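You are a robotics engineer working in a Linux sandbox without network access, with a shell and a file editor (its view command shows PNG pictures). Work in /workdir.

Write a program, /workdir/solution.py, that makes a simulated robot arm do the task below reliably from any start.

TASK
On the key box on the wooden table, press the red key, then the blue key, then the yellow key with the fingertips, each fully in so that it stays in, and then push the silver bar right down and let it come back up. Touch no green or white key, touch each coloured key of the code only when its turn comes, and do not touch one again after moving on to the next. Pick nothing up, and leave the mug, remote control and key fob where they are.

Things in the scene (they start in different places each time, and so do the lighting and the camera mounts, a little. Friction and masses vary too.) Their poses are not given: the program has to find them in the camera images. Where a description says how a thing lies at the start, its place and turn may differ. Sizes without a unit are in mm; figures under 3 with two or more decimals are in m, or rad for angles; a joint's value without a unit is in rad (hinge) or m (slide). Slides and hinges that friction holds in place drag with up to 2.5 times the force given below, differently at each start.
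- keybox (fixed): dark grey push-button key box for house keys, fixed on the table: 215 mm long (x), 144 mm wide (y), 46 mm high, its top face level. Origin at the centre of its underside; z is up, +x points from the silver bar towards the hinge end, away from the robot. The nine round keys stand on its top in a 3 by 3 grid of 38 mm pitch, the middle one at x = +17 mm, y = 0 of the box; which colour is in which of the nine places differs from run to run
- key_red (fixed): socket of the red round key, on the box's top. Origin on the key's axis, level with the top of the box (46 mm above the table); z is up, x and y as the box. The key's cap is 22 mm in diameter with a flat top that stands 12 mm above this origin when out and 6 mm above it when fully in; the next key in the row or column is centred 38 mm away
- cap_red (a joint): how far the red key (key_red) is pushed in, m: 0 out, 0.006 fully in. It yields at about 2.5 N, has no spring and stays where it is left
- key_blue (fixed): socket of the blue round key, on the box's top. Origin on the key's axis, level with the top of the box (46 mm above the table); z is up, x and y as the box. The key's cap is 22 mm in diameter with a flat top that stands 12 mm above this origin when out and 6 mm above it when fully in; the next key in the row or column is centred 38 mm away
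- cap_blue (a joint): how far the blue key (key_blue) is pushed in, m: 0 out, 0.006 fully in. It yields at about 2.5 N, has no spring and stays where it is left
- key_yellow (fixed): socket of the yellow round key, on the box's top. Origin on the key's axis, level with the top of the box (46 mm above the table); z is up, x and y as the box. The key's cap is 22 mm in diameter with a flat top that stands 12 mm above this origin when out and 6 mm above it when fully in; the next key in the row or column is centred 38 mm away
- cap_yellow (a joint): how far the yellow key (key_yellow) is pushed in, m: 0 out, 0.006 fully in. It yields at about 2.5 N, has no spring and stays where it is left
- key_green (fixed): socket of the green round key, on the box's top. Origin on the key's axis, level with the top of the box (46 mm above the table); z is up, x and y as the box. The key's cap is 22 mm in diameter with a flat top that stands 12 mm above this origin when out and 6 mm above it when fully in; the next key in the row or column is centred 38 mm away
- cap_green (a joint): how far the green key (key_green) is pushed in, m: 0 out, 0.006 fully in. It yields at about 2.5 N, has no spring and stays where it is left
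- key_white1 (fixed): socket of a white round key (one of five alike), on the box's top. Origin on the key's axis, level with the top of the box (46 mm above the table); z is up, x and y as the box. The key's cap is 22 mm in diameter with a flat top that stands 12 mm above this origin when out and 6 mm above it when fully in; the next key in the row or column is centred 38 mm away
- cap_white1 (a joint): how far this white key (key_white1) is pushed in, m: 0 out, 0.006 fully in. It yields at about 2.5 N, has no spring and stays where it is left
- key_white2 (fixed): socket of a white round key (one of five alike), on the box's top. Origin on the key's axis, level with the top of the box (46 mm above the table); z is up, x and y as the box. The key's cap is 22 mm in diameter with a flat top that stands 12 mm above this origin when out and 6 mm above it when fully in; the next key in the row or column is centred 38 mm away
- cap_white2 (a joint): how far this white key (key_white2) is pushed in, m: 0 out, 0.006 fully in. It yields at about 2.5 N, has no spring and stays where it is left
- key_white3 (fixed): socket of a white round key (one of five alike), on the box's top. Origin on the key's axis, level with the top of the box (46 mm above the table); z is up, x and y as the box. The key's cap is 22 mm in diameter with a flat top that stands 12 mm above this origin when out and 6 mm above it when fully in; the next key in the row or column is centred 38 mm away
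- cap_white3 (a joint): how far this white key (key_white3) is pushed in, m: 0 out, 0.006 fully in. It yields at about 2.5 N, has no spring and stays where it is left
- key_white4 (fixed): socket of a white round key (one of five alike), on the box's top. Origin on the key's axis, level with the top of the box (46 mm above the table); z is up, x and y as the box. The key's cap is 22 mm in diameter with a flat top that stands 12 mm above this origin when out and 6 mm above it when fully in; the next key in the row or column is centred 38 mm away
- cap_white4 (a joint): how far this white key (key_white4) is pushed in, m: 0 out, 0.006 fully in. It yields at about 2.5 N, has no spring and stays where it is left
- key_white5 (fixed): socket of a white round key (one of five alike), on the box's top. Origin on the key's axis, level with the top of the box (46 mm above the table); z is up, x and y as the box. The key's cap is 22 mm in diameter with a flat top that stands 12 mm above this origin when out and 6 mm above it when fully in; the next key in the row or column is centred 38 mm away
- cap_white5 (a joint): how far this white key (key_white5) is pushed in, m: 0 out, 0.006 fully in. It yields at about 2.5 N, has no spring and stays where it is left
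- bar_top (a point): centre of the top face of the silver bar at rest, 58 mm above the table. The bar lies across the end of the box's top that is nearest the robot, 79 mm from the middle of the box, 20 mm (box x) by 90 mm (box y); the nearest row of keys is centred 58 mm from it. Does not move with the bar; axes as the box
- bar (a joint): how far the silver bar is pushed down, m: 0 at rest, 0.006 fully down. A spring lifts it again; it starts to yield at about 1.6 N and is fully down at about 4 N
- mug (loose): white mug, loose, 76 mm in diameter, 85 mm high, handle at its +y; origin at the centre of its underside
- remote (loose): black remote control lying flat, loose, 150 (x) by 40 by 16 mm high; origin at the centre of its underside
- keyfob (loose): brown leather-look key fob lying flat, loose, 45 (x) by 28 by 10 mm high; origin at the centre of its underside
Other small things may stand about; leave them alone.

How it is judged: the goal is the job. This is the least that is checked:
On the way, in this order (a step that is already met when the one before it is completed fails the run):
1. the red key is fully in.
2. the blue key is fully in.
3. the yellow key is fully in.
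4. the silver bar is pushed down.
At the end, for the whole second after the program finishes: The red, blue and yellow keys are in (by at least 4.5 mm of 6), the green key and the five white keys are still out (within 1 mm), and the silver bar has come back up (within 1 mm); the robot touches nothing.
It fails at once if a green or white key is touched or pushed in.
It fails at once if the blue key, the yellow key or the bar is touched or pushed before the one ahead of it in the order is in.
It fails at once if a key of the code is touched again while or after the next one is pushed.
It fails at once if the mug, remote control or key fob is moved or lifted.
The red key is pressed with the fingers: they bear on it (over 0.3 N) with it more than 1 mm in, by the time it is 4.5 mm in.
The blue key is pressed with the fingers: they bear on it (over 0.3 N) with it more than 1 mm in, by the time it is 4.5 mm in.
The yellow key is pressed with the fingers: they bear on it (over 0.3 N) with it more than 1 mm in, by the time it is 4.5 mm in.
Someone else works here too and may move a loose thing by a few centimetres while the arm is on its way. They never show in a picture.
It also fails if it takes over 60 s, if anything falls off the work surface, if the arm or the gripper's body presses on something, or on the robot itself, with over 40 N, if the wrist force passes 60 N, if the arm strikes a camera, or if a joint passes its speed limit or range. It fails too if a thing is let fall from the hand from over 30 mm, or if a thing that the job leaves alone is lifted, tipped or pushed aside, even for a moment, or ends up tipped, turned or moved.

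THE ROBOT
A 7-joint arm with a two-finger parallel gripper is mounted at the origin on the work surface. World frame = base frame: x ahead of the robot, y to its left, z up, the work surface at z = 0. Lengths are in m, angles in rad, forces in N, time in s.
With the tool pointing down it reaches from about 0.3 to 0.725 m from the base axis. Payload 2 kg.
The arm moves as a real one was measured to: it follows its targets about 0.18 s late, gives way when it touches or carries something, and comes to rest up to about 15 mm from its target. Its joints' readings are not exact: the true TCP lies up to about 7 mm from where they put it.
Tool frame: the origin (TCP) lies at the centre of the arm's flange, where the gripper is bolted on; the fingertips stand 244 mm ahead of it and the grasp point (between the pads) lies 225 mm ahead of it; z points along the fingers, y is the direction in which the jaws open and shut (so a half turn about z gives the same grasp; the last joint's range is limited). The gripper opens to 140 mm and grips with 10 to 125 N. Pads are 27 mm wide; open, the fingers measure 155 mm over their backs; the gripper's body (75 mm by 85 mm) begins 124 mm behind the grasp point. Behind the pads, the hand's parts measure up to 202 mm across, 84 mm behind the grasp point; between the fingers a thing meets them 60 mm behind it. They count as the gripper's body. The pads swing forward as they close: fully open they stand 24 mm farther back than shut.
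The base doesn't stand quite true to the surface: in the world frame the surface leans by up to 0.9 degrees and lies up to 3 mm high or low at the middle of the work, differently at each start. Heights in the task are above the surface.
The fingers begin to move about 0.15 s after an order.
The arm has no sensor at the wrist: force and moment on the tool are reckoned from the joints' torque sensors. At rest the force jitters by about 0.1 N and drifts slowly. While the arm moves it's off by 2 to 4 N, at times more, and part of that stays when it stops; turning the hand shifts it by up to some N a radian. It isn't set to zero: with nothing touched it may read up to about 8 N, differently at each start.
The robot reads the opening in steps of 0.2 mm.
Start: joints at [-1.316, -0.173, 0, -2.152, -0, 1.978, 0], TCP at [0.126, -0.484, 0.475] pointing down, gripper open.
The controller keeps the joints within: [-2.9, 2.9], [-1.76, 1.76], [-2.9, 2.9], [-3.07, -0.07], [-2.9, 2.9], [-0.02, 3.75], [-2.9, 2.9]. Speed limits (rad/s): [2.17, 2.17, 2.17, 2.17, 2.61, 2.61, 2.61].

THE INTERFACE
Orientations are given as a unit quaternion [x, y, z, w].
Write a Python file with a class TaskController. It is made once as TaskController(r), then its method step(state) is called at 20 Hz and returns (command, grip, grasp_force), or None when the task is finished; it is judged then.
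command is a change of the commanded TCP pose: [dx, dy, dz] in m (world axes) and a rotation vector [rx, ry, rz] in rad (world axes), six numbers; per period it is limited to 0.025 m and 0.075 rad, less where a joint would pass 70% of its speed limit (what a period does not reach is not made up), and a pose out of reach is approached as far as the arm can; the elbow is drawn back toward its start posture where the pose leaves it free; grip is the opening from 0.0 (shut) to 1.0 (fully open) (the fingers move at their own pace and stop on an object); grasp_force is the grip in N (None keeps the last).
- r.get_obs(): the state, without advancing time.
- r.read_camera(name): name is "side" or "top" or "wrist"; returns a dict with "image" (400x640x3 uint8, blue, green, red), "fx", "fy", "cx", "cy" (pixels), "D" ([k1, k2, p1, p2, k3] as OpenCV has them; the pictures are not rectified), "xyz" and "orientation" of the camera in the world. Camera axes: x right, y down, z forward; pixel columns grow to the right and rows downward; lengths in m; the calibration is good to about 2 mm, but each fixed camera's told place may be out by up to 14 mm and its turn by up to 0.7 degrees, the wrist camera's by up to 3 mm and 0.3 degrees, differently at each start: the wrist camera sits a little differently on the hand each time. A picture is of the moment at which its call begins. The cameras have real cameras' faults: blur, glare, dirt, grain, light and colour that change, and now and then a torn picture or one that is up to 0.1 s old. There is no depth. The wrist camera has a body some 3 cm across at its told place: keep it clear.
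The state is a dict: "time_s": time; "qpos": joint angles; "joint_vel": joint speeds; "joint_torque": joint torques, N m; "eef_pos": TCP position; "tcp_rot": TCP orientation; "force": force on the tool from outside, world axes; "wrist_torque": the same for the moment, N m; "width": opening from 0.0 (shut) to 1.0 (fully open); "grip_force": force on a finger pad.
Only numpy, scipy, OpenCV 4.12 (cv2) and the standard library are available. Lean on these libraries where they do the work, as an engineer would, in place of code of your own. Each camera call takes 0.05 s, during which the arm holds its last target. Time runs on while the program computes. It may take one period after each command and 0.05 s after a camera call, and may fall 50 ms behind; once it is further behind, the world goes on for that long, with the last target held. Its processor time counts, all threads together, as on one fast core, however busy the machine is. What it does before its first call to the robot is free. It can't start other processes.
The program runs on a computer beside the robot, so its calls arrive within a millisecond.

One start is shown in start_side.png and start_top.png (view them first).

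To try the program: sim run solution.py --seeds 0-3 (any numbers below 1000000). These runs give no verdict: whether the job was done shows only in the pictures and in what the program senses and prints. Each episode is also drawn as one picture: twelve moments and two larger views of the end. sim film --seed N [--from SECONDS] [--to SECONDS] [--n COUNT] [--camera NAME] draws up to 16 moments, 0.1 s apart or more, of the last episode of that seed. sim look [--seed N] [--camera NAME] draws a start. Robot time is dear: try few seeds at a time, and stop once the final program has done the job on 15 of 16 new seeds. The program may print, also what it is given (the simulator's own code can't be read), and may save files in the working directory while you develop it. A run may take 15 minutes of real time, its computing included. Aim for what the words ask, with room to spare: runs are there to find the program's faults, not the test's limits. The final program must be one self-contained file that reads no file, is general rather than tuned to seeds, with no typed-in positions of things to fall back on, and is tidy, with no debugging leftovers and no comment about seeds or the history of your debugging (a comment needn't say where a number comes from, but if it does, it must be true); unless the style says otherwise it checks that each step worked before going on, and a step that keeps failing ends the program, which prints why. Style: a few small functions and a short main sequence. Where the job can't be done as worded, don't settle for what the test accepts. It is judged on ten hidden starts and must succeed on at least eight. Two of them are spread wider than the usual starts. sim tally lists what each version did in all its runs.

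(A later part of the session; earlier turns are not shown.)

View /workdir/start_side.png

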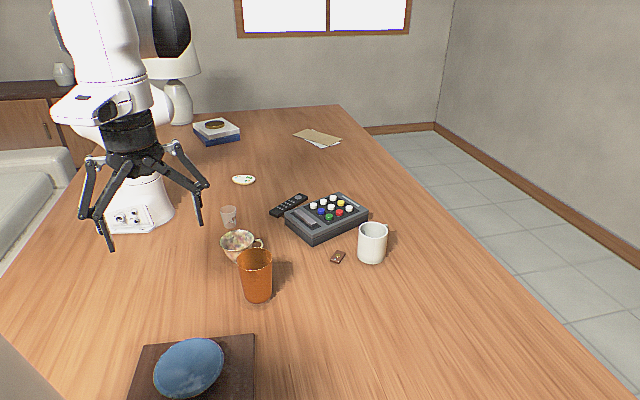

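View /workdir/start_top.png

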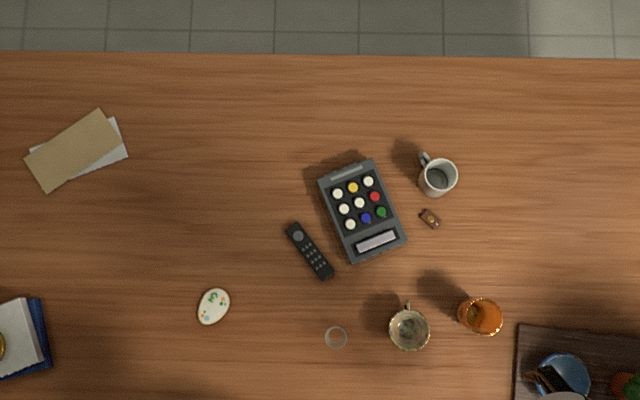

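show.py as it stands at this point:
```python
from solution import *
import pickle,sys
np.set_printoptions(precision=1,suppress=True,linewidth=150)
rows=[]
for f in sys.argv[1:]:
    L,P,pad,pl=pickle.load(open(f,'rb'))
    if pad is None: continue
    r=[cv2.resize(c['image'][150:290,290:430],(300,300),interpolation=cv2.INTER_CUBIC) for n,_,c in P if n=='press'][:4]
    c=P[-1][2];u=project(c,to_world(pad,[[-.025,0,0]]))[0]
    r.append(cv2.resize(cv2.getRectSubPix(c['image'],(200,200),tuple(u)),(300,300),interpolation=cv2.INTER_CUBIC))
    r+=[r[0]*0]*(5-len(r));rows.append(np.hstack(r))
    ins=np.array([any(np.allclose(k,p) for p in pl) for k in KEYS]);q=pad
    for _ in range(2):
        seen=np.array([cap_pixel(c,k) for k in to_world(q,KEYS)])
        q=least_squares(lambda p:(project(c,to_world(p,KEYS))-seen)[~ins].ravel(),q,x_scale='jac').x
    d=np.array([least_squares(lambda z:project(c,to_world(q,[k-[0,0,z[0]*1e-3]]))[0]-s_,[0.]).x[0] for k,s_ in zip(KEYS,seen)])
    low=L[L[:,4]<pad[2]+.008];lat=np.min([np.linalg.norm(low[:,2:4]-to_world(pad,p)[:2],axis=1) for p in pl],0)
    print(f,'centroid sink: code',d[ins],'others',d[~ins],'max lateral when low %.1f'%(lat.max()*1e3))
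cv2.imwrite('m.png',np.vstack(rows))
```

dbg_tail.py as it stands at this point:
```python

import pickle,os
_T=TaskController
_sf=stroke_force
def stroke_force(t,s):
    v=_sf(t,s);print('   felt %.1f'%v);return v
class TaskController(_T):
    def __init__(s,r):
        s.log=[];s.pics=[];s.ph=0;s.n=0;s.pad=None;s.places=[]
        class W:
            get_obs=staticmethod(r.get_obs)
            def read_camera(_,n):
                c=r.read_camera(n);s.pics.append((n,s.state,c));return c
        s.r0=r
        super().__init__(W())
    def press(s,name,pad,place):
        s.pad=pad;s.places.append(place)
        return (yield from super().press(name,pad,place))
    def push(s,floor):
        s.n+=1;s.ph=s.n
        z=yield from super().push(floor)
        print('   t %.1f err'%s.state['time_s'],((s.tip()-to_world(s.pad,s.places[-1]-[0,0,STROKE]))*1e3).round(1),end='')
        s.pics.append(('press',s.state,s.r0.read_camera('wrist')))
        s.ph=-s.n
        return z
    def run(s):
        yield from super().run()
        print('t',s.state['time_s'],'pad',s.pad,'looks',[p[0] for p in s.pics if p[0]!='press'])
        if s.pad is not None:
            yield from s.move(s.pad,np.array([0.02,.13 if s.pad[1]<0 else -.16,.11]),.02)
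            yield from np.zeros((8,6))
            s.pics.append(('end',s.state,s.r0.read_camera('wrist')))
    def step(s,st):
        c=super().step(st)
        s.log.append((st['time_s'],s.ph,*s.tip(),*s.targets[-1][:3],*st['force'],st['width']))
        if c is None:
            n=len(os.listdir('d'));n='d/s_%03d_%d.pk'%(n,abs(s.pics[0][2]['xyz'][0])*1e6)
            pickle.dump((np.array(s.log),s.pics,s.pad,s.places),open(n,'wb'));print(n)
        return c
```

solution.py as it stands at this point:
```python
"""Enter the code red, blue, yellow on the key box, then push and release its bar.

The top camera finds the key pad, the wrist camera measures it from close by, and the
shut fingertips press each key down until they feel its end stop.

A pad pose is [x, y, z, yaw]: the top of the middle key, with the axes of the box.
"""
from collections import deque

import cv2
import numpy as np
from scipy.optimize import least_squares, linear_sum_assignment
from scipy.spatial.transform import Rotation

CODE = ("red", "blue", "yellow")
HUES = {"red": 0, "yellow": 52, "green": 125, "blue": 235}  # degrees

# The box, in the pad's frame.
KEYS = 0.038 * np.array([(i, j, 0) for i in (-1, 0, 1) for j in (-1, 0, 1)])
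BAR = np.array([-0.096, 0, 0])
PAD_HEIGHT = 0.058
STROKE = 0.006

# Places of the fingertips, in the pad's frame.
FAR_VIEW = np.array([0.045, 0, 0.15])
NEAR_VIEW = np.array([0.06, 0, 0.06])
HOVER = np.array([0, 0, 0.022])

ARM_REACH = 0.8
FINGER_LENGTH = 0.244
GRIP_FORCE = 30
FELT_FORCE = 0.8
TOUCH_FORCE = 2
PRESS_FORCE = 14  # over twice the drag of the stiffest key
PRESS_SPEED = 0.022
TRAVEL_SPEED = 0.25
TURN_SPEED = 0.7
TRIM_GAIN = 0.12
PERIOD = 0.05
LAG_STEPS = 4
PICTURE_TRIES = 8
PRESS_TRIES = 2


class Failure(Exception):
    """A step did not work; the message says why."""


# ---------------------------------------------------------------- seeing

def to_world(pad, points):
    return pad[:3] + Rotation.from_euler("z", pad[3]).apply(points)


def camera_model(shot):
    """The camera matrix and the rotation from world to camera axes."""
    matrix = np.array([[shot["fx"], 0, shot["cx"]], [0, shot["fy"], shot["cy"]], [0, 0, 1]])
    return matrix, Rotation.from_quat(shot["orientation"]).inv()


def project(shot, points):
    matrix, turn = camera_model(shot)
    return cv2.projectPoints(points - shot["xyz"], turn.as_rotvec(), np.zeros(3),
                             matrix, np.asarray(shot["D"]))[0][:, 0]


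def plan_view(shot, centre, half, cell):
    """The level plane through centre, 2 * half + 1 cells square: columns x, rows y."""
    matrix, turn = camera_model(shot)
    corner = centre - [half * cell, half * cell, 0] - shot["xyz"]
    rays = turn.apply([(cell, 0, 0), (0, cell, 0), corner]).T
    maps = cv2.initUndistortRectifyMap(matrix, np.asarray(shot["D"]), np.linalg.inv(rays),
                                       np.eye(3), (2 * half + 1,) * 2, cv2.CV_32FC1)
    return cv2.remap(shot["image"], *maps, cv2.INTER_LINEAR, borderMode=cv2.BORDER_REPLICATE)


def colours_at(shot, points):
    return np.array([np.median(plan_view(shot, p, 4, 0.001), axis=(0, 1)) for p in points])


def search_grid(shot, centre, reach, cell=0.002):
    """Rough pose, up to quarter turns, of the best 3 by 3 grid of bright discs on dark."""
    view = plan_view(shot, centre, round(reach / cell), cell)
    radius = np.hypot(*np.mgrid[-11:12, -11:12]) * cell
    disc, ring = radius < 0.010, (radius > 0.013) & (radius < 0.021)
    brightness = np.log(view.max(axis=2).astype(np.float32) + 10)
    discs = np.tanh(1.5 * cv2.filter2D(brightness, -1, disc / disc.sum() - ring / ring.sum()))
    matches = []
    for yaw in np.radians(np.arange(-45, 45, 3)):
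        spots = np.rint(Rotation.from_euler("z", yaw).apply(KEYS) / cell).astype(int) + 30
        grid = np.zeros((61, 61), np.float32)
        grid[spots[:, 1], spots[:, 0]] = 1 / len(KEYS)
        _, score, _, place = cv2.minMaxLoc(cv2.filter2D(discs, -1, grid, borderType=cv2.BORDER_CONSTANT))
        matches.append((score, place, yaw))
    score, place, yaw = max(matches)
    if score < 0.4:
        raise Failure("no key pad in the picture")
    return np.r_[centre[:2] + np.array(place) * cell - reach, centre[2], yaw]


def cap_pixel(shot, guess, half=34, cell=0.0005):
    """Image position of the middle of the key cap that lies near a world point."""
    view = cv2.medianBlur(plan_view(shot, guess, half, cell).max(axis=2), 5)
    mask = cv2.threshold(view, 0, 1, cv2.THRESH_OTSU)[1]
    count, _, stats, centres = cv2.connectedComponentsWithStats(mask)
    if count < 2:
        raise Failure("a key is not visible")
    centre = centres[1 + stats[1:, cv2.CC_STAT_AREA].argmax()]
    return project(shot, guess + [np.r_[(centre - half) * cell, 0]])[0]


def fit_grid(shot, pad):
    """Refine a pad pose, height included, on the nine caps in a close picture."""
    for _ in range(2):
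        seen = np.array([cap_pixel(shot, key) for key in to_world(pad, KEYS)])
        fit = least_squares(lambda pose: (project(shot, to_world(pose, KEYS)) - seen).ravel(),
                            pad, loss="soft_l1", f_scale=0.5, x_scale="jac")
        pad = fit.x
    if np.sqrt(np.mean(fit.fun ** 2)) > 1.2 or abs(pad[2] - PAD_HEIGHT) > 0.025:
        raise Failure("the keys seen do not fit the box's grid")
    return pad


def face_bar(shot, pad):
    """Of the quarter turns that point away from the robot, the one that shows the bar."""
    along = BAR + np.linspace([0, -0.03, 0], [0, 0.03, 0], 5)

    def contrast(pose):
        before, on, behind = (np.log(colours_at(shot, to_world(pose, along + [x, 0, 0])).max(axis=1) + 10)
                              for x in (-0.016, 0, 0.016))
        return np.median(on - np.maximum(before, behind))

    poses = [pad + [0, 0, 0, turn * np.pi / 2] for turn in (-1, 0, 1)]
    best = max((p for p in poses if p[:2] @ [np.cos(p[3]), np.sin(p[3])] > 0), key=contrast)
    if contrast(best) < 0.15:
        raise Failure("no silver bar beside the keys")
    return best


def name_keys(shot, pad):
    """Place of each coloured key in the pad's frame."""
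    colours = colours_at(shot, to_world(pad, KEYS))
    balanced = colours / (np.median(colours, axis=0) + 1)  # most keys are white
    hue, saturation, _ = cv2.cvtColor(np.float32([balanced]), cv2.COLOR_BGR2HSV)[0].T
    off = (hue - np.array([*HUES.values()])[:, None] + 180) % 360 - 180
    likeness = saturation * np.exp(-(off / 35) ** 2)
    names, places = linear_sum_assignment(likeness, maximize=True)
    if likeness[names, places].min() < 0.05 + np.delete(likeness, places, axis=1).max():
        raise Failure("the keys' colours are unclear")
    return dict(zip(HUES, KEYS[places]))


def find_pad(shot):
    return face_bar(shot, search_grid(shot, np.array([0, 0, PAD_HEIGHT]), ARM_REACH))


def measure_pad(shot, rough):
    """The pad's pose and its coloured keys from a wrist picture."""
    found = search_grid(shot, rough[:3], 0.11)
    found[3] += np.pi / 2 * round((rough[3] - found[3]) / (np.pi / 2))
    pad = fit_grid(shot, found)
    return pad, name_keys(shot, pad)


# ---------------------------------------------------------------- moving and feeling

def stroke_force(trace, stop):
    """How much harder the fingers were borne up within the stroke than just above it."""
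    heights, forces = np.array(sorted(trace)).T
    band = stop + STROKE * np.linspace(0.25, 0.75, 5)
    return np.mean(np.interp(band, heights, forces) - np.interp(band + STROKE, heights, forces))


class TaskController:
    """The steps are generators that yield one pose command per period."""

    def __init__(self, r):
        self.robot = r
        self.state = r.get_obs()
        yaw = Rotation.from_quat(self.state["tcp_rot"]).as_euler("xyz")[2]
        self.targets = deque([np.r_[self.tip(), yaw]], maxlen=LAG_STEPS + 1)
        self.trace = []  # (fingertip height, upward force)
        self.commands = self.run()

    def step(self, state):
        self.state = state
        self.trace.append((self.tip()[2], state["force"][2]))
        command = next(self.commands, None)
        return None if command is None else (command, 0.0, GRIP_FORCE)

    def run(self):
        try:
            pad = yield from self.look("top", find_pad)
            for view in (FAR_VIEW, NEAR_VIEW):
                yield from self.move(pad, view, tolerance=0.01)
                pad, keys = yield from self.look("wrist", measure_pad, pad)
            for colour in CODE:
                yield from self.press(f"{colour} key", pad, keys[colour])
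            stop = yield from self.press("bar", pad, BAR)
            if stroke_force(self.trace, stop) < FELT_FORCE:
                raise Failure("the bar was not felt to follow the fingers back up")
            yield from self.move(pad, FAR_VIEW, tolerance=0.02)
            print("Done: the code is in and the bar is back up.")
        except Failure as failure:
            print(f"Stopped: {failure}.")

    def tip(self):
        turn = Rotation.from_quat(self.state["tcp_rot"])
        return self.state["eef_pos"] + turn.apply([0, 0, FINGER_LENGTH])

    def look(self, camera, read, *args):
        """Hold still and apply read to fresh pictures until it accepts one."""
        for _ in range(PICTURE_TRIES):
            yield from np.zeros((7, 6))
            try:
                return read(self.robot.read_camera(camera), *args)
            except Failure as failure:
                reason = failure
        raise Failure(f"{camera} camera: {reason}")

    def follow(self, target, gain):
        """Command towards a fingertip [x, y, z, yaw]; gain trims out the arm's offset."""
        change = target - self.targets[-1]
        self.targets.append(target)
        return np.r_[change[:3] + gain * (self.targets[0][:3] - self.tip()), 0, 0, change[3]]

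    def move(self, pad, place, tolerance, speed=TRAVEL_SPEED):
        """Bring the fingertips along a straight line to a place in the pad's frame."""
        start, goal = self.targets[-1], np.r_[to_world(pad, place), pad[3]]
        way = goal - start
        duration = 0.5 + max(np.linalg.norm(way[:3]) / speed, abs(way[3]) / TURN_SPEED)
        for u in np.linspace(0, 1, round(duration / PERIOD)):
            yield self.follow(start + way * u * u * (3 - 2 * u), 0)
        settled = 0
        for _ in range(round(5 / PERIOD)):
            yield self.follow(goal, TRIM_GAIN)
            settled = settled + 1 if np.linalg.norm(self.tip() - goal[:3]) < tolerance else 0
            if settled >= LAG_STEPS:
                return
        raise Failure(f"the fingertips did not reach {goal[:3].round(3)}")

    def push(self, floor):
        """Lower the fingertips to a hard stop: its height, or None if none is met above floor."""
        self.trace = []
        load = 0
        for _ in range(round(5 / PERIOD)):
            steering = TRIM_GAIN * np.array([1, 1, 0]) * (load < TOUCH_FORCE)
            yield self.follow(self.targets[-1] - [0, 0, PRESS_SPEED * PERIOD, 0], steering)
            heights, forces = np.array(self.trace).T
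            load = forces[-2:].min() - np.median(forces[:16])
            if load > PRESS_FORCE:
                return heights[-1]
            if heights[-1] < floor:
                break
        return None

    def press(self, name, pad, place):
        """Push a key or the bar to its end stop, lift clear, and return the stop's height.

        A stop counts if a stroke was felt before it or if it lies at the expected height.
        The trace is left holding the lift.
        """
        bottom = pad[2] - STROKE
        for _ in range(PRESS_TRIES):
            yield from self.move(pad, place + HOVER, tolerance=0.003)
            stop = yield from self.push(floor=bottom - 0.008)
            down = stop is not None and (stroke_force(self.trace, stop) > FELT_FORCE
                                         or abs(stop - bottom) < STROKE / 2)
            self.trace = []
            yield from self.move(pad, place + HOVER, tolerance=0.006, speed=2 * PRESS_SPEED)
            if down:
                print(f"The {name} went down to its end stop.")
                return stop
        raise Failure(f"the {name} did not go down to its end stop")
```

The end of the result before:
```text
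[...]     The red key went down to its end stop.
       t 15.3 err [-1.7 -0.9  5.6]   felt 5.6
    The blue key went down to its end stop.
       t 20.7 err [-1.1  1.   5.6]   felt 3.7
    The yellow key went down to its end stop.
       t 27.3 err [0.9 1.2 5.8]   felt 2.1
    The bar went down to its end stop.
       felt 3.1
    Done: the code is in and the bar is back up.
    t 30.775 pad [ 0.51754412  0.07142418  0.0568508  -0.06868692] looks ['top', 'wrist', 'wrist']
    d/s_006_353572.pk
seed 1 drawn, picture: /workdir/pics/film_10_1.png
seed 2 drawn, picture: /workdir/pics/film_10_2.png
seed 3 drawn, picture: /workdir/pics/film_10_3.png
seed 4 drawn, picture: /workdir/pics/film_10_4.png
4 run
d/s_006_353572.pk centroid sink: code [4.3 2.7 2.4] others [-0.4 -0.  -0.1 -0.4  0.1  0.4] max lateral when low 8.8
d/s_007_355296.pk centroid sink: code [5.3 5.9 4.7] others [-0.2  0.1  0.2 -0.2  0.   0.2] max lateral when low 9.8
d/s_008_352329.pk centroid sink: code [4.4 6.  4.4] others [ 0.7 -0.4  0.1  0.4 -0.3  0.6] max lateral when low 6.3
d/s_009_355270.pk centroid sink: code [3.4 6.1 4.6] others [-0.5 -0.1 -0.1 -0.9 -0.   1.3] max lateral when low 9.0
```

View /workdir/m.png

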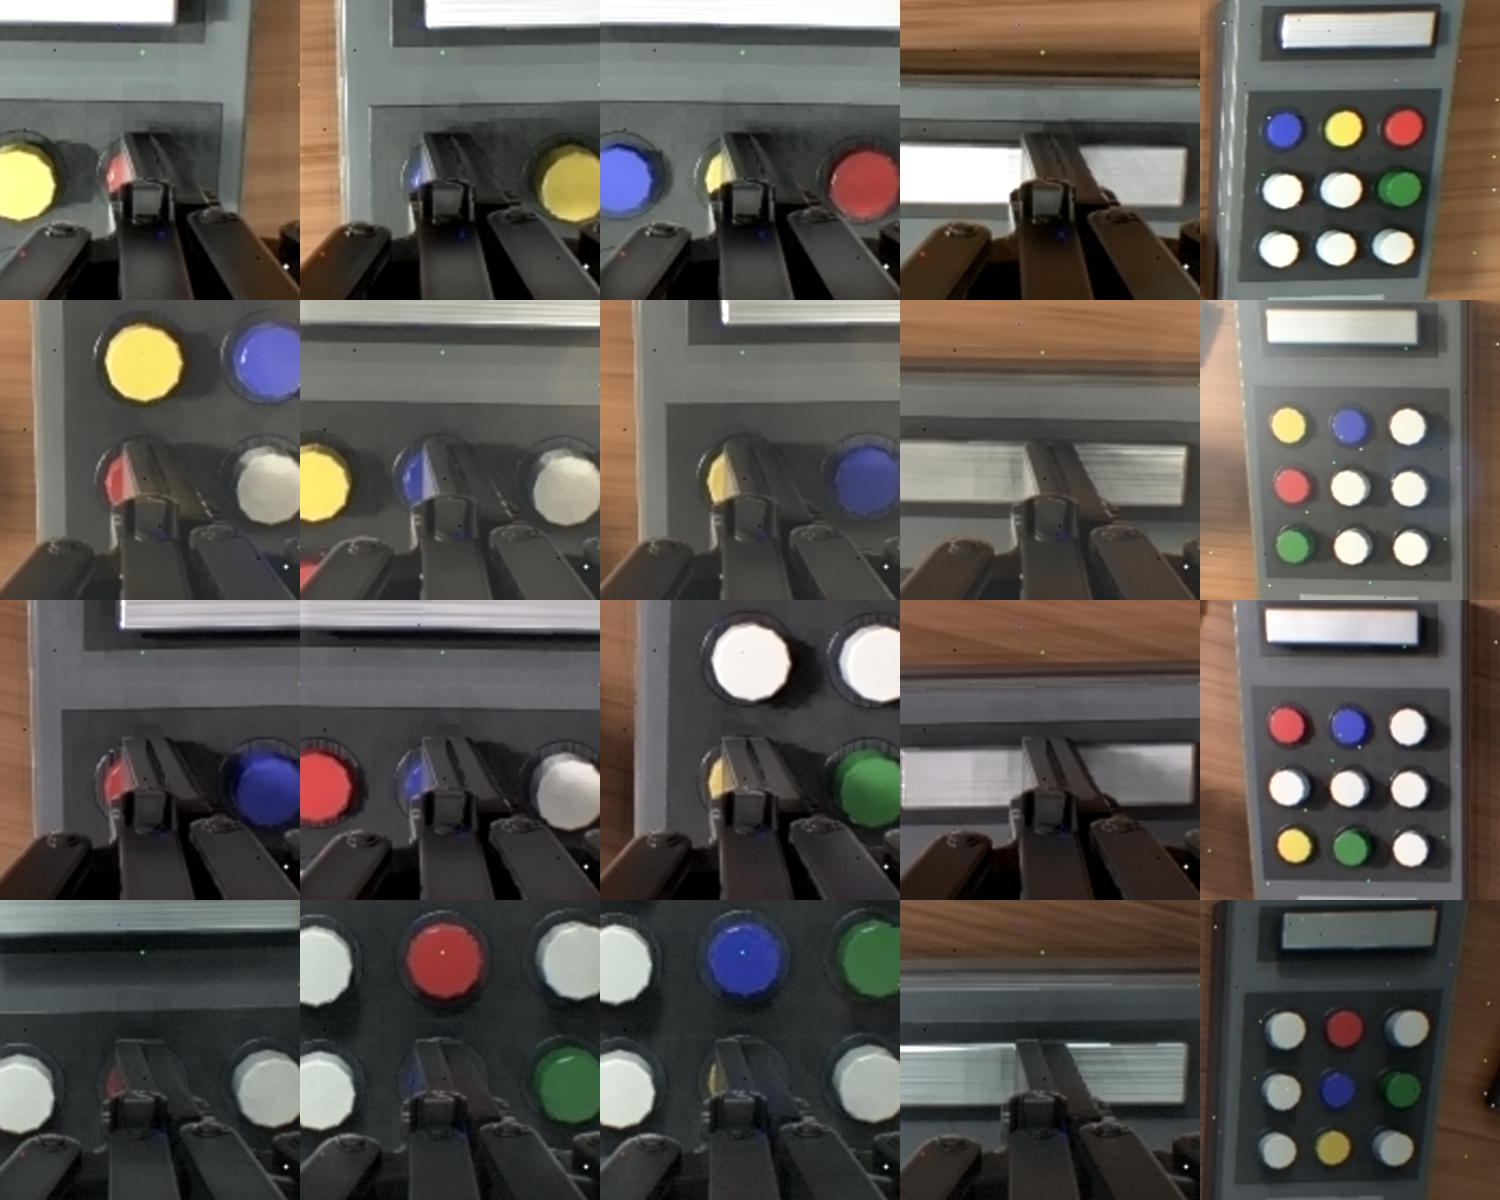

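```bash
cd /workdir; python3 -c "
import pickle,numpy as np,glob
np.set_printoptions(precision=1,suppress=True,linewidth=150,threshold=99999)
for f in sorted(glob.glob('d/s_*'))[:2]:
  L,P,pad,pl=pickle.load(open(f,'rb'));L[:,2:8]*=1e3
  e=np.linalg.norm(L[:,2:4]-L[:,5:7],axis=1)*(L[:,4]<pad[2]*1e3+8);i=e.argmax();print([e[abs(L[:,1])==k].max().round(1) for k in (1,2,3,4)]);print(L[i-70:i+60:2,:11])"
```

```text
[np.float64(1.7), np.float64(2.4), np.float64(8.8), np.float64(1.6)]
[[ 18.5  -2.  478.9  72.8  81.  479.6  74.   78.9   1.3  -2.9  -1.1]
 [ 18.6   3.  478.8  73.4  81.  479.6  74.   76.7   1.   -3.5  -1.2]
 [ 18.7   3.  478.7  73.8  80.9 479.6  74.   74.5   0.7  -3.7  -0.9]
 [ 18.8   3.  478.1  74.1  80.  479.6  74.   72.3   0.8  -2.9  -0.2]
 [ 18.9   3.  477.2  74.2  78.3 479.6  74.   70.1   0.8  -2.3  -0. ]
 [ 19.    3.  476.1  74.1  76.2 479.6  74.   67.9   0.8  -2.4  -0.3]
 [ 19.1   3.  475.4  74.1  74.  479.6  74.   65.7   0.5  -2.   -0.3]
 [ 19.2   3.  475.6  74.2  71.8 479.6  74.   63.5   0.9  -1.3  -0.8]
 [ 19.3   3.  476.   74.3  69.6 479.6  74.   61.3   0.6  -1.5  -0.6]
 [ 19.4   3.  476.7  74.5  67.3 479.6  74.   59.1   0.5  -2.    0. ]
 [ 19.5   3.  477.5  74.7  65.1 479.6  74.   56.9   0.8  -1.8   0.2]
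 [ 19.6   3.  478.3  74.9  63.  479.6  74.   54.7   0.6  -0.4  -0.4]
 [ 19.7   3.  478.4  75.   61.8 479.6  74.   52.5  -1.5  -1.3   3.7]
 [ 19.8   3.  478.4  75.   61.8 479.6  74.   50.3  -1.7  -1.4   3.9]
 [ 19.9   3.  478.4  75.   61.5 479.6  74.   48.1  -1.5  -1.1   4. ]
 [ 20.    3.  478.4  75.   60.5 479.6  74.   45.9  -1.5  -0.8   4.1]
 [ 20.1   3.  478.4  75.   58.7 479.6  74.   43.7  -1.5  -2.    3.9]
 [ 20.2   3.  478.4  75.   56.4 479.6  74.   41.5  -4.7  -1.6  18.3]
 [ 20.3   3.  478.5  75.   56.5 479.6  74.   39.3  -5.7  -2.1  12.3]
 [ 20.4   3.  478.5  75.   56.5 479.6  74.   37.1  -5.5  -2.4  11. ]
 [ 20.5   3.  478.5  75.   56.5 479.6  74.   34.9  -5.3  -2.   11.3]
 [ 20.6   3.  478.5  75.   56.4 479.6  74.   32.7  -5.8  -2.1  13.1]
 [ 20.7  -3.  478.5  75.   56.4 479.6  74.   31.6  -6.2  -2.2  14.2]
 [ 20.8  -3.  478.5  75.   56.4 479.6  74.   32.2  -6.1  -2.3  14.8]
 [ 20.9  -3.  478.5  75.   56.4 479.6  74.   33.8  -6.2  -2.4  14.9]
 [ 21.   -3.  478.5  75.   56.4 479.6  74.   36.5  -6.6  -2.3  14.8]
 [ 21.1  -3.  478.5  75.   56.4 479.6  74.   39.8  -6.5  -2.3  15. ]
 [ 21.2  -3.  478.5  75.   56.4 479.6  74.   43.8  -6.3  -2.4  15. ]
 [ 21.3  -3.  478.5  75.   56.4 479.6  74.   48.2  -5.9  -2.5  13.2]
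 [ 21.4  -3.  478.6  75.   56.5 479.6  74.   52.8  -5.5  -2.   10.5]
 [ 21.5  -3.  478.6  75.   56.5 479.6  74.   57.6  -4.4  -1.9   7. ]
 [ 21.6  -3.  478.6  75.   56.6 479.6  74.   62.2  -2.8  -1.3   3. ]
 [ 21.7  -3.  480.   75.3  57.6 479.6  74.   66.6   0.3  -1.6   0.1]
 [ 21.8  -3.  483.4  75.8  59.9 479.6  74.   70.6   0.3  -1.6  -0.5]
 [ 21.9  -3.  486.5  76.4  62.3 479.6  74.   73.9  -0.2  -2.   -0.9]
 [ 22.   -3.  488.1  76.6  64.8 479.6  74.   76.6   0.8  -0.5  -1.1]
 [ 22.1  -3.  488.8  76.6  67.7 479.6  74.   78.2   0.8  -1.7  -1.5]
 [ 22.2  -3.  489.1  76.6  70.6 479.6  74.   78.9   1.1  -1.1  -1. ]
 [ 22.3  -3.  489.2  76.6  72.9 479.6  74.   78.9   0.8  -0.5  -1.5]
 [ 22.4  -3.  488.9  76.5  74.4 479.6  74.   78.9   0.9  -0.9  -1.5]
 [ 22.5  -3.  488.3  76.3  75.5 479.6  74.   78.9   0.5  -1.1  -1.6]
 [ 22.6  -3.  487.7  75.9  76.9 479.6  74.   78.9   0.7  -1.3  -1.9]
 [ 22.7  -3.  487.2  75.6  78.3 479.6  74.   78.9   1.2  -1.3  -1.8]
 [ 22.8  -3.  486.7  75.3  79.7 479.6  74.   78.9   1.1  -1.2  -2. ]
 [ 22.9  -3.  486.3  75.1  80.8 479.6  74.   78.9   1.6  -2.   -1.9]
 [ 23.   -3.  485.4  74.9  81.1 479.6  74.   78.9   2.   -1.4  -1.3]
 [ 23.1  -3.  483.8  74.6  80.8 479.6  74.   78.9   1.1  -1.2  -1. ]
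 [ 23.2  -3.  481.8  74.3  80.2 479.6  74.   78.9   1.1  -2.    0.1]
 [ 23.3  -3.  480.1  74.1  79.7 476.4  74.3  78.9   0.2  -1.9  -0. ]
 [ 23.4  -3.  478.8  73.9  79.4 468.2  74.8  78.9   0.7  -2.2   0.1]
 [ 23.5  -3.  476.2  73.9  79.1 456.9  75.6  78.9   2.3  -1.9  -0.6]
 [ 23.6  -3.  470.2  74.   78.5 444.5  76.4  78.9   1.5  -1.7  -1.4]
 [ 23.7  -3.  460.8  74.3  78.  433.2  77.2  78.9   1.1  -2.3  -0.6]
 [ 23.8  -3.  449.2  74.8  78.1 425.   77.8  78.9   1.5  -1.6  -0.6]
 [ 23.9  -3.  437.3  75.4  78.7 421.8  78.   78.9   0.1  -1.5  -1.3]
 [ 24.   -3.  427.4  75.6  79.6 421.8  78.   78.9   0.7  -1.6  -0.8]
 [ 24.1  -3.  420.9  75.5  80.6 421.8  78.   78.9   0.7  -2.5  -0.9]
 [ 24.2  -3.  417.7  75.4  81.2 421.8  78.   78.9   0.4  -2.   -0.5]
 [ 24.3  -3.  416.7  75.5  81.2 421.8  78.   78.9   1.   -1.7  -0.7]
 [ 24.4  -3.  416.8  75.8  81.  421.8  78.   78.9   1.   -1.7  -0.9]
 [ 24.5  -3.  417.3  76.3  81.2 421.8  78.   78.9   0.7  -1.5  -1.1]
 [ 24.6  -3.  417.8  76.7  81.3 421.8  78.   78.9   1.2  -1.3  -1.1]
 [ 24.7  -3.  418.2  77.1  81.4 421.8  78.   78.9   0.7  -1.6  -0.9]
 [ 24.8  -3.  418.6  77.4  81.5 421.8  78.   78.9   1.   -1.6  -1.1]
 [ 24.9  -3.  419.   77.6  81.6 421.8  78.   78.9   0.5  -1.5  -1.3]]
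[np.float64(2.8), np.float64(2.2), np.float64(9.8), np.float64(2.9)]
[[ 19.3   3.  529.2 -96.1  75.4 531.9 -96.1  69.1  -0.2   1.9  -3.1]
 [ 19.4   3.  528.6 -96.   73.3 531.9 -96.1  66.9   0.2   1.4  -3.4]
 [ 19.5   3.  528.6 -96.   71.2 531.9 -96.1  64.7   0.1   1.6  -4.2]
 [ 19.6   3.  529.1 -96.1  69.1 531.9 -96.1  62.5  -1.8   1.3  -3.4]
 [ 19.7   3.  529.8 -96.3  67.  531.9 -96.1  60.3  -1.2   0.9  -3.6]
 [ 19.8   3.  530.5 -96.4  64.8 531.9 -96.1  58.1  -0.5   1.4  -3.3]
 [ 19.9   3.  531.1 -96.5  62.6 531.9 -96.1  55.9  -0.6   1.2  -4.2]
 [ 20.    3.  531.6 -96.6  60.3 531.9 -96.1  53.7  -0.2   1.6  -4.6]
 [ 20.1   3.  531.8 -96.6  58.7 531.9 -96.1  51.5  -2.1   1.4  -1.5]
 [ 20.2   3.  531.8 -96.6  58.6 531.9 -96.1  49.3  -2.3   1.5  -1.5]
 [ 20.3   3.  531.8 -96.6  58.4 531.9 -96.1  47.1  -2.7   1.3  -1.1]
 [ 20.4   3.  531.8 -96.6  57.4 531.9 -96.1  44.9  -2.6   1.7  -1.2]
 [ 20.5   3.  531.8 -96.5  55.6 531.9 -96.1  42.7  -1.9   1.8  -0.9]
 [ 20.6   3.  531.8 -96.5  53.2 531.9 -96.1  40.5  -3.1   1.6   3.1]
 [ 20.7   3.  532.  -96.5  53.2 531.9 -96.1  38.3  -5.8   2.    4.8]
 [ 20.8   3.  532.  -96.5  53.2 531.9 -96.1  36.1  -6.    2.2   6. ]
 [ 20.9   3.  532.  -96.5  53.2 531.9 -96.1  33.9  -6.2   2.    6. ]
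 [ 21.    3.  532.  -96.5  53.2 531.9 -96.1  31.7  -6.5   1.9   6.9]
 [ 21.1   3.  532.  -96.5  53.1 531.9 -96.1  29.5  -6.7   2.3   8.2]
 [ 21.2   3.  532.  -96.5  53.1 531.9 -96.1  27.3  -6.8   2.1   9.4]
 [ 21.3   3.  532.  -96.5  53.1 531.9 -96.1  25.1  -7.    2.2  10.6]
 [ 21.4  -3.  531.9 -96.5  53.  531.9 -96.1  25.2  -7.4   2.2  11.8]
 [ 21.5  -3.  531.9 -96.5  53.  531.9 -96.1  26.3  -7.1   2.5  12.1]
 [ 21.6  -3.  531.9 -96.5  53.  531.9 -96.1  28.4  -7.1   2.2  12. ]
 [ 21.7  -3.  531.9 -96.5  53.  531.9 -96.1  31.3  -7.3   2.2  11.9]
 [ 21.8  -3.  531.9 -96.5  53.  531.9 -96.1  34.9  -7.2   2.   12. ]
 [ 21.9  -3.  531.9 -96.5  53.  531.9 -96.1  39.   -7.1   2.1  11.4]
 [ 22.   -3.  532.  -96.5  53.1 531.9 -96.1  43.6  -6.7   1.9   8.8]
 [ 22.1  -3.  532.  -96.5  53.1 531.9 -96.1  48.3  -6.2   2.    6.5]
 [ 22.2  -3.  532.  -96.5  53.2 531.9 -96.1  53.2  -5.3   1.8   4. ]
 [ 22.3  -3.  532.  -96.5  53.3 531.9 -96.1  58.1  -4.5   1.5   1.2]
 [ 22.4  -3.  532.3 -96.6  53.6 531.9 -96.1  62.8  -0.9  -0.1  -5.1]
 [ 22.5  -3.  534.6 -97.   55.2 531.9 -96.1  67.1  -1.1   0.1  -5. ]
 [ 22.6  -3.  538.  -97.7  57.7 531.9 -96.1  71.   -1.2   0.7  -4.5]
 [ 22.7  -3.  540.4 -98.1  60.3 531.9 -96.1  74.3  -1.    0.5  -4. ]
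 [ 22.8  -3.  541.5 -98.4  63.4 531.9 -96.1  76.8  -0.7   1.3  -4.7]
 [ 22.9  -3.  541.9 -98.5  66.8 531.9 -96.1  78.4  -0.3   0.9  -4.2]
 [ 23.   -3.  542.  -98.5  69.9 531.9 -96.1  79.   -0.7   1.4  -3.8]
 [ 23.1  -3.  542.  -98.4  72.2 531.9 -96.1  79.   -1.1   0.7  -3.4]
 [ 23.2  -3.  541.7 -98.3  73.5 531.9 -96.1  79.   -1.1   1.1  -4. ]
 [ 23.3  -3.  541.2 -98.2  74.6 531.9 -96.1  79.   -1.    1.4  -4.2]
 [ 23.4  -3.  540.7 -98.   76.  531.9 -96.1  79.   -1.3   0.5  -4.1]
 [ 23.5  -3.  540.2 -97.8  77.7 531.9 -96.1  79.   -0.9   0.7  -3.8]
 [ 23.6  -3.  539.8 -97.6  79.3 531.9 -96.1  79.   -0.9   1.2  -4.7]
 [ 23.7  -3.  539.2 -97.4  80.6 531.9 -96.1  79.   -0.9   0.9  -4.2]
 [ 23.8  -3.  538.  -97.2  80.9 531.9 -96.1  79.   -0.7   0.1  -3.2]
 [ 23.9  -3.  536.1 -96.8  80.7 531.9 -96.1  79.   -0.1   1.1  -3.2]
 [ 24.   -3.  533.9 -96.4  80.2 531.9 -96.1  79.   -0.2   1.6  -3.6]
 [ 24.1  -3.  532.1 -96.1  79.8 529.  -94.4  79.    0.8   1.3  -3.1]
 [ 24.2  -3.  530.7 -95.7  79.5 521.4 -90.   79.    1.2   1.5  -3.2]
 [ 24.3  -3.  528.1 -94.5  79.2 510.8 -83.9  79.    0.9  -0.1  -3.4]
 [ 24.4  -3.  522.2 -91.5  78.6 498.9 -77.   79.    1.6   0.5  -4.1]
 [ 24.5  -3.  512.8 -86.6  78.2 487.5 -70.4  79.    0.7   0.4  -3. ]
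 [ 24.6  -3.  501.8 -80.8  78.4 478.1 -65.   79.    0.1   0.2  -3.5]
 [ 24.7  -3.  490.4 -74.8  78.9 472.7 -61.9  79.   -0.7   1.1  -3.9]
 [ 24.8  -3.  479.9 -69.5  79.6 471.9 -61.4  79.   -0.5   1.4  -4. ]
 [ 24.9  -3.  472.2 -65.9  80.4 471.9 -61.4  79.    0.    0.7  -4.3]
 [ 25.   -3.  467.9 -64.1  81.1 471.9 -61.4  79.   -0.3   1.2  -4.8]
 [ 25.1  -3.  466.4 -63.3  81.1 471.9 -61.4  79.    0.2   1.3  -4.4]
 [ 25.2  -3.  466.3 -62.9  80.8 471.9 -61.4  79.    0.3   1.1  -5. ]
 [ 25.3  -3.  466.7 -62.5  80.8 471.9 -61.4  79.    0.3   0.8  -5.3]
 [ 25.4  -3.  467.2 -62.   80.9 471.9 -61.4  79.   -0.7   1.1  -4.9]
 [ 25.5  -3.  467.7 -61.6  81.  471.9 -61.4  79.   -1.    0.6  -4. ]
 [ 25.6  -3.  468.1 -61.2  81.1 471.9 -61.4  79.   -1.1   0.7  -4.2]
 [ 25.7  -3.  468.5 -60.9  81.2 471.9 -61.4  79.   -1.    0.6  -4.2]]
```

```bash
cd /workdir; python3 -c "
import pickle,numpy as np,glob
np.set_printoptions(precision=1,suppress=True,linewidth=150,threshold=99999)
for f in sorted(glob.glob('d/s_*')):
  L,P,pad,pl=pickle.load(open(f,'rb'));L[:,2:8]*=1e3
  for k in (1,2,3,4):
    D=L[L[:,1]==k];U=L[L[:,1]==-k];U=U[U[:,4]<D[-1,4]+9];free=D[:,10]-np.median(D[:16,10])<2
    print(k,'trim',.12*(D[free,5:7]-D[free,2:4]).sum(0),'lift drift',U[-1,2:4]-D[-1,2:4])"
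```

```text
1 trim [5.4 1.3] lift drift [ 2.6 -0.3]
2 trim [10.   1.1] lift drift [3.9 0.6]
3 trim [ 6.5 -0.4] lift drift [9.5 1.5]
4 trim [-1.1 -2.3] lift drift [ 0.2 -0.4]
1 trim [ 7.4 -1.5] lift drift [ 3.1 -0.7]
2 trim [ 7.  -1.7] lift drift [ 2.5 -1.2]
3 trim [5.6 0.3] lift drift [ 9.1 -1.8]
4 trim [-1.2 -2. ] lift drift [ 0.4 -0.4]
1 trim [ 9.  -3.8] lift drift [ 4.  -1.4]
2 trim [ 9.8 -3.3] lift drift [ 4.1 -1.4]
3 trim [-1.9 -0.2] lift drift [ 5.6 -1.4]
4 trim [-3.1  1.4] lift drift [ 1.4 -0.5]
1 trim [11.1  4.6] lift drift [5.1 1.4]
2 trim [2.4 0.2] lift drift [8.8 2.4]
3 trim [-0.2 -0.5] lift drift [7. 2.]
4 trim [-2.7 -2. ] lift drift [1.9 0.3]
```

```bash
cd /workdir; python3 - <<'E'
s=open('solution.py').read()
s=s.replace('[0.045, 0, 0.15]','[0, -0.05, 0.15]').replace('[0.06, 0, 0.06]','[0, -0.068, 0.06]')
s=s.replace('ARM_REACH = 0.8','''# Joint friction swings the fingertips away from the base as they lift. So the hand is held
# with their thin side towards that swing, and each lift leans back against it.
HAND_TURN = -np.pi / 2
LIFT_LEAN = 0.005

ARM_REACH = 0.8''')
s=s.replace('np.r_[to_world(pad, place), pad[3]]','np.r_[to_world(pad, place), pad[3] + HAND_TURN]')
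s=s.replace('''        bottom = pad[2] - STROKE
''','''        bottom = pad[2] - STROKE
        outward = np.arctan2(pad[1], pad[0]) - pad[3]
        lift = HOVER - LIFT_LEAN * np.array([np.cos(outward), np.sin(outward), 0])
''').replace('place + HOVER, tolerance=0.006','place + lift, tolerance=0.008')
open('solution.py','w').write(s)
s=open('show.py').read()
s=s.replace("    print(f,","""    rel=Rotation.from_euler('z',-pad[3]).apply(low[:,2:5]-pad[:3])[:,:2];cl=9
    for r_,ph in zip(rel,low[:,1]):
        o=np.array([k[:2] for k in KEYS if not np.allclose(k,pl[min(int(abs(ph))-1,len(pl)-1)])])
        cl=min(cl,np.linalg.norm(np.maximum(abs(o-r_)-[.0075,.0135],0),axis=1).min()-.011)
    print('clear %.1f'%(cl*1e3),f,""")
open('show.py','w').write(s)
E
sed -i 's/np.array(\[0.02,.13 if s.pad\[1\]<0 else -.16,.11\])/np.array([-.17,-.06,.11])/' dbg_tail.py
mkdir -p old; mv d/s_* old; cat solution.py dbg_tail.py > dbg.py; sim run dbg.py --seeds 4-7; python3 show.py d/s_*
```

View /workdir/m.png

```bash
cd /workdir; for s in $(seq 20 49); do sim look --seed $s --camera top; done | awk '{print $2}' > looks.txt
cat > t2.py <<'E'
import pickle,glob
src=open('solution.py').read().replace("    if score < 0.4","    print('score %.2f'%score,end=' ')\n    if score < 0.4").replace("    if contrast(best)","    print('bar',np.round([contrast(p) for p in poses],2),end=' ')\n    if contrast(best)").replace("    if likeness[names","    print('col %.2f %.2f'%(likeness[names, places].min(),np.delete(likeness, places, axis=1).max()),end=' ')\n    if likeness[names").replace("    if np.sqrt(np.mean(fit","    print('rms %.2f'%np.sqrt(np.mean(fit.fun**2)),end=' ')\n    if np.sqrt(np.mean(fit")
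exec(src)
import sys
c=pickle.load(open('d/r_355270.pk','rb'))[1][0][2]
for f in open('looks.txt').read().split() if len(sys.argv)<2 else []:
    c['image']=cv2.imread(f)
    try: print(find_pad(c).round(2),f[-7:])
    except Failure as e: print(e,f)
for f in sorted(glob.glob('*/s_*')):
    L,P,pad,pl=pickle.load(open(f,'rb'))
    for n,_,c in P:
        try:
            if n=='wrist': measure_pad(c,pad);print('|',end=' ')
            if n=='top': find_pad(c);print('|',end=' ')
        except Failure as e: print(e)
    print()
E
python3 t2.py
```

```text
seed 4: ran (32.97 s, 0.68 s of it while the program computed)
  peaks (forces smoothed over 0.04 s; joint_speed as a share of its limit): {'wrist_N': 17.72, 'joint_speed': 0.33}
  printed:
       t 9.5 err [-0.   0.   5.5]   felt 5.7
    The red key went down to its end stop.
       t 14.8 err [-1.8 -0.7  5.7]   felt 4.7
    The blue key went down to its end stop.
       t 20.3 err [-0.5  0.9  5.6]   felt 4.2
    The yellow key went down to its end stop.
       t 26.5 err [0.2 0.6 5.9]   felt 3.3
    The bar went down to its end stop.
       felt 2.8
    Done: the code is in and the bar is back up.
    t 29.825 pad [ 0.52051024  0.07097172  0.05677711 -0.06709433] looks ['top', 'wrist', 'wrist']
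    d/s_006_353572.pk
seed 5: ran (36.95 s, 0.6 s of it while the program computed)
  peaks (forces smoothed over 0.04 s; joint_speed as a share of its limit): {'wrist_N': 17.63, 'joint_speed': 0.4}
  printed:
       t 10.4 err [-1.3  0.3  4.1]   felt 6.2
    The red key went down to its end stop.
       t 16.1 err [-2.   0.3  4.2]   felt 5.3
    The blue key went down to its end stop.
       t 22.4 err [-1.7  0.3  4.7]   felt 3.4
    The yellow key went down to its end stop.
       t 30.1 err [1.2 0.1 4.1]   felt 2.1
    The bar went down to its end stop.
       felt 3.1
    Done: the code is in and the bar is back up.
    t 33.8 pad [ 0.64499228 -0.02852623  0.05573561 -0.17394465] looks ['top', 'wrist', 'wrist']
    d/s_007_354547.pk
seed 6: ran (37.53 s, 0.57 s of it while the program computed)
  peaks (forces smoothed over 0.04 s; joint_speed as a share of its limit): {'wrist_N': 18.08, 'joint_speed': 0.38}
  printed:
       t 10.2 err [-0.7  0.3  1.1]   felt 2.0
    The red key went down to its end stop.
       t 16.2 err [-1.4 -0.2  1.1]   felt 4.5
    The blue key went down to its end stop.
       t 23.0 err [-1.3  0.7  0.8]   felt 2.5
    The yellow key went down to its end stop.
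       t 30.7 err [1.8 0.8 1.6]   felt 3.1
    The bar went down to its end stop.
       felt 1.8
    Done: the code is in and the bar is back up.
    t 34.375 pad [ 0.61466171 -0.00754592  0.06048686  0.03766301] looks ['top', 'wrist', 'wrist']
    d/s_008_390880.pk
seed 7: ran (37.26 s, 0.56 s of it while the program computed)
  peaks (forces smoothed over 0.04 s; joint_speed as a share of its limit): {'wrist_N': 18.69, 'joint_speed': 0.37}
  printed:
       t 12.5 err [-3.  -0.3  2.6]   felt 3.7
    The red key went down to its end stop.
       t 18.3 err [-0.4  0.4  2.2]   felt 5.5
    The blue key went down to its end stop.
       t 24.1 err [-0.8 -0.   2.1]   felt 4.9
    The yellow key went down to its end stop.
       t 30.8 err [0.2 0.8 1.4]   felt 3.4
    The bar went down to its end stop.
       felt 2.2
    Done: the code is in and the bar is back up.
    t 34.1083 pad [ 0.50845849  0.0665536   0.06101528 -0.41564536] looks ['top', 'wrist', 'wrist']
    d/s_009_326419.pk
seed 4 drawn, picture: /workdir/pics/film_14_4.png
seed 5 drawn, picture: /workdir/pics/film_14_5.png
seed 6 drawn, picture: /workdir/pics/film_14_6.png
seed 7 drawn, picture: /workdir/pics/film_14_7.png
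4 run
clear 11.4 d/s_006_353572.pk centroid sink: code [6.1 4.9 3.8] others [-0.4 -0.1 -0.4 -0.3  0.2  0.7] max lateral when low 5.2
clear 12.8 d/s_007_354547.pk centroid sink: code [4.1 5.8 4.5] others [-0.5 -0.4 -0.1  0.2 -0.   0.3] max lateral when low 3.5
clear 12.5 d/s_008_390880.pk centroid sink: code [4.3 6.8 5.2] others [-0.3  0.1 -1.  -0.1  0.1  0.6] max lateral when low 6.0
clear 10.1 d/s_009_326419.pk centroid sink: code [6.5 5.  4.4] others [ 0.4  0.4  0.1  0.   0.4 -0.7] max lateral when low 5.8
```

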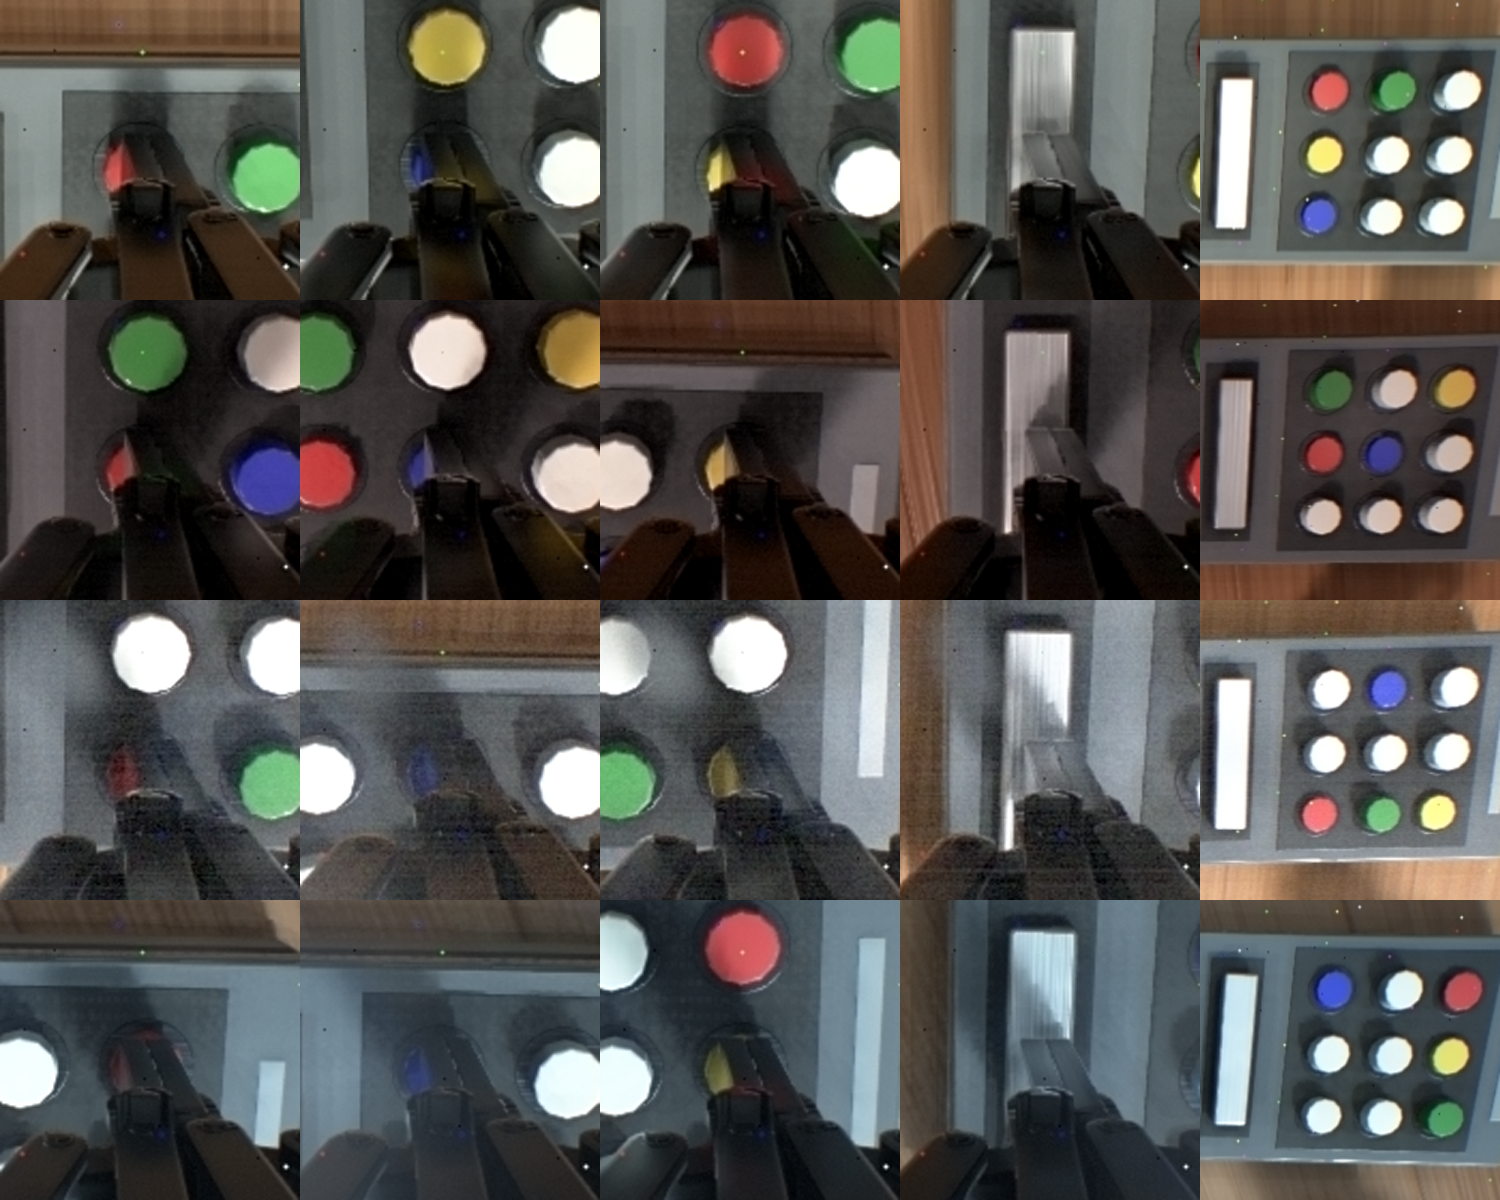

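```text
score 0.96 bar [ 0.07  0.69 -0.04] [ 0.66  0.04  0.06 -0.1 ] k_8.png
score 0.94 bar [ 0.23  0.88 -0.05] [ 0.64 -0.07  0.06 -0.73] k_9.png
score 0.95 bar [-0.01  0.42  0.  ] [ 0.58 -0.03  0.06  0.42] _10.png
score 0.93 bar [-0.19  0.88 -0.03] [ 0.52  0.1   0.06 -0.21] _11.png
score 0.93 bar [-0.13  0.99 -0.03] [ 0.63 -0.    0.06  0.31] _12.png
score 0.92 bar [-0.06  0.84 -0.01] [ 0.67 -0.12  0.06 -0.31] _13.png
score 0.96 bar [-0.27  0.75 -0.01] [0.57 0.03 0.06 0.16] _14.png
score 0.95 bar [-0.16  0.8  -0.01] [ 0.6  -0.16  0.06 -0.26] _15.png
score 0.95 bar [-0.09  1.01  0.01] [ 0.52  0.01  0.06 -0.26] _16.png
score 0.95 bar [-0.09  0.71 -0.04] [ 0.65 -0.11  0.06 -0.47] _17.png
score 0.95 bar [ 0.04  1.   -0.04] [0.65 0.11 0.06 0.21] _18.png
score 0.95 bar [-0.03  0.81 -0.01] [ 0.57 -0.03  0.06  0.16] _19.png
score 0.90 bar [-0.16  0.81 -0.02] [0.63 0.12 0.06 0.21] _20.png
score 0.94 bar [-0.15  0.75  0.  ] [0.56 0.11 0.06 0.05] _21.png
score 0.94 bar [-0.2   1.06  0.06] [ 0.55  0.04  0.06 -0.31] _22.png
score 0.94 bar [-0.02  1.03 -0.03] [0.65 0.01 0.06 0.58] _23.png
score 0.86 bar [-0.17  0.72 -0.03] [0.64 0.06 0.06 0.31] _24.png
score 0.91 bar [ 0.    0.72 -0.08] [0.59 0.13 0.06 0.37] _25.png
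score 0.96 bar [ 0.1   0.82 -0.06] [ 0.6  -0.16  0.06 -0.31] _26.png
score 0.71 bar [-0.01  0.42  0.01] [0.61 0.   0.06 0.05] _27.png
score 0.95 bar [-0.05  0.95  0.07] [ 0.59  0.08  0.06 -0.05] _28.png
score 0.90 bar [-0.16  0.83 -0.02] [0.52 0.12 0.06 0.31] _29.png
score 0.93 bar [-0.07  1.19 -0.03] [0.68 0.04 0.06 0.21] _30.png
score 0.95 bar [-0.35  0.85  0.  ] [0.6  0.   0.06 0.63] _31.png
score 0.93 bar [-0.04  0.68 -0.01] [ 0.51 -0.01  0.06  0.05] _32.png
score 0.95 bar [ 0.08  0.75 -0.03] [ 0.63 -0.08  0.06  0.31] _33.png
score 0.96 bar [-0.02  0.92 -0.01] [0.55 0.03 0.06 0.16] _34.png
score 0.92 bar [-0.09  0.88 -0.12] [ 0.59  0.16  0.06 -0.47] _35.png
score 0.94 bar [-0.05  0.72 -0.13] [ 0.62  0.04  0.06 -0.21] _36.png
score 0.96 bar [-0.2   0.96 -0.05] [0.55 0.14 0.06 0.05] _37.png
score 0.94 bar [-0.04  1.05 -0.03] | score 0.92 rms 0.18 col 0.43 0.01 | score 0.91 rms 0.21 col 0.46 0.02 | 
score 0.92 bar [-0.17  0.76  0.  ] | score 0.96 rms 0.07 col 0.49 0.01 | score 0.96 rms 0.13 col 0.51 0.02 | 
score 0.94 bar [-0.18  0.82  0.02] | score 0.88 rms 0.14 col 0.41 0.01 | score 0.89 rms 0.29 col 0.39 0.08 | 
score 0.94 bar [-0.15  0.95 -0.1 ] | score 0.92 rms 0.15 col 0.44 0.01 | score 0.92 rms 0.21 col 0.43 0.04 | 
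score 0.94 bar [-0.04  1.05 -0.03] | score 0.92 rms 0.14 col 0.44 0.00 | score 0.93 rms 0.23 col 0.46 0.00 | 
score 0.97 bar [-0.06  0.64 -0.01] | score 0.92 rms 0.12 col 0.42 0.01 | score 0.91 rms 0.16 col 0.44 0.02 | 
score 0.94 bar [-0.03  0.81  0.  ] | score 0.95 rms 0.12 col 0.43 0.00 | score 0.96 rms 0.23 col 0.45 0.01 | 
score 0.93 bar [ 0.06  0.82 -0.01] | score 0.93 rms 0.10 col 0.48 0.01 | score 0.94 rms 0.20 col 0.51 0.02 |
```

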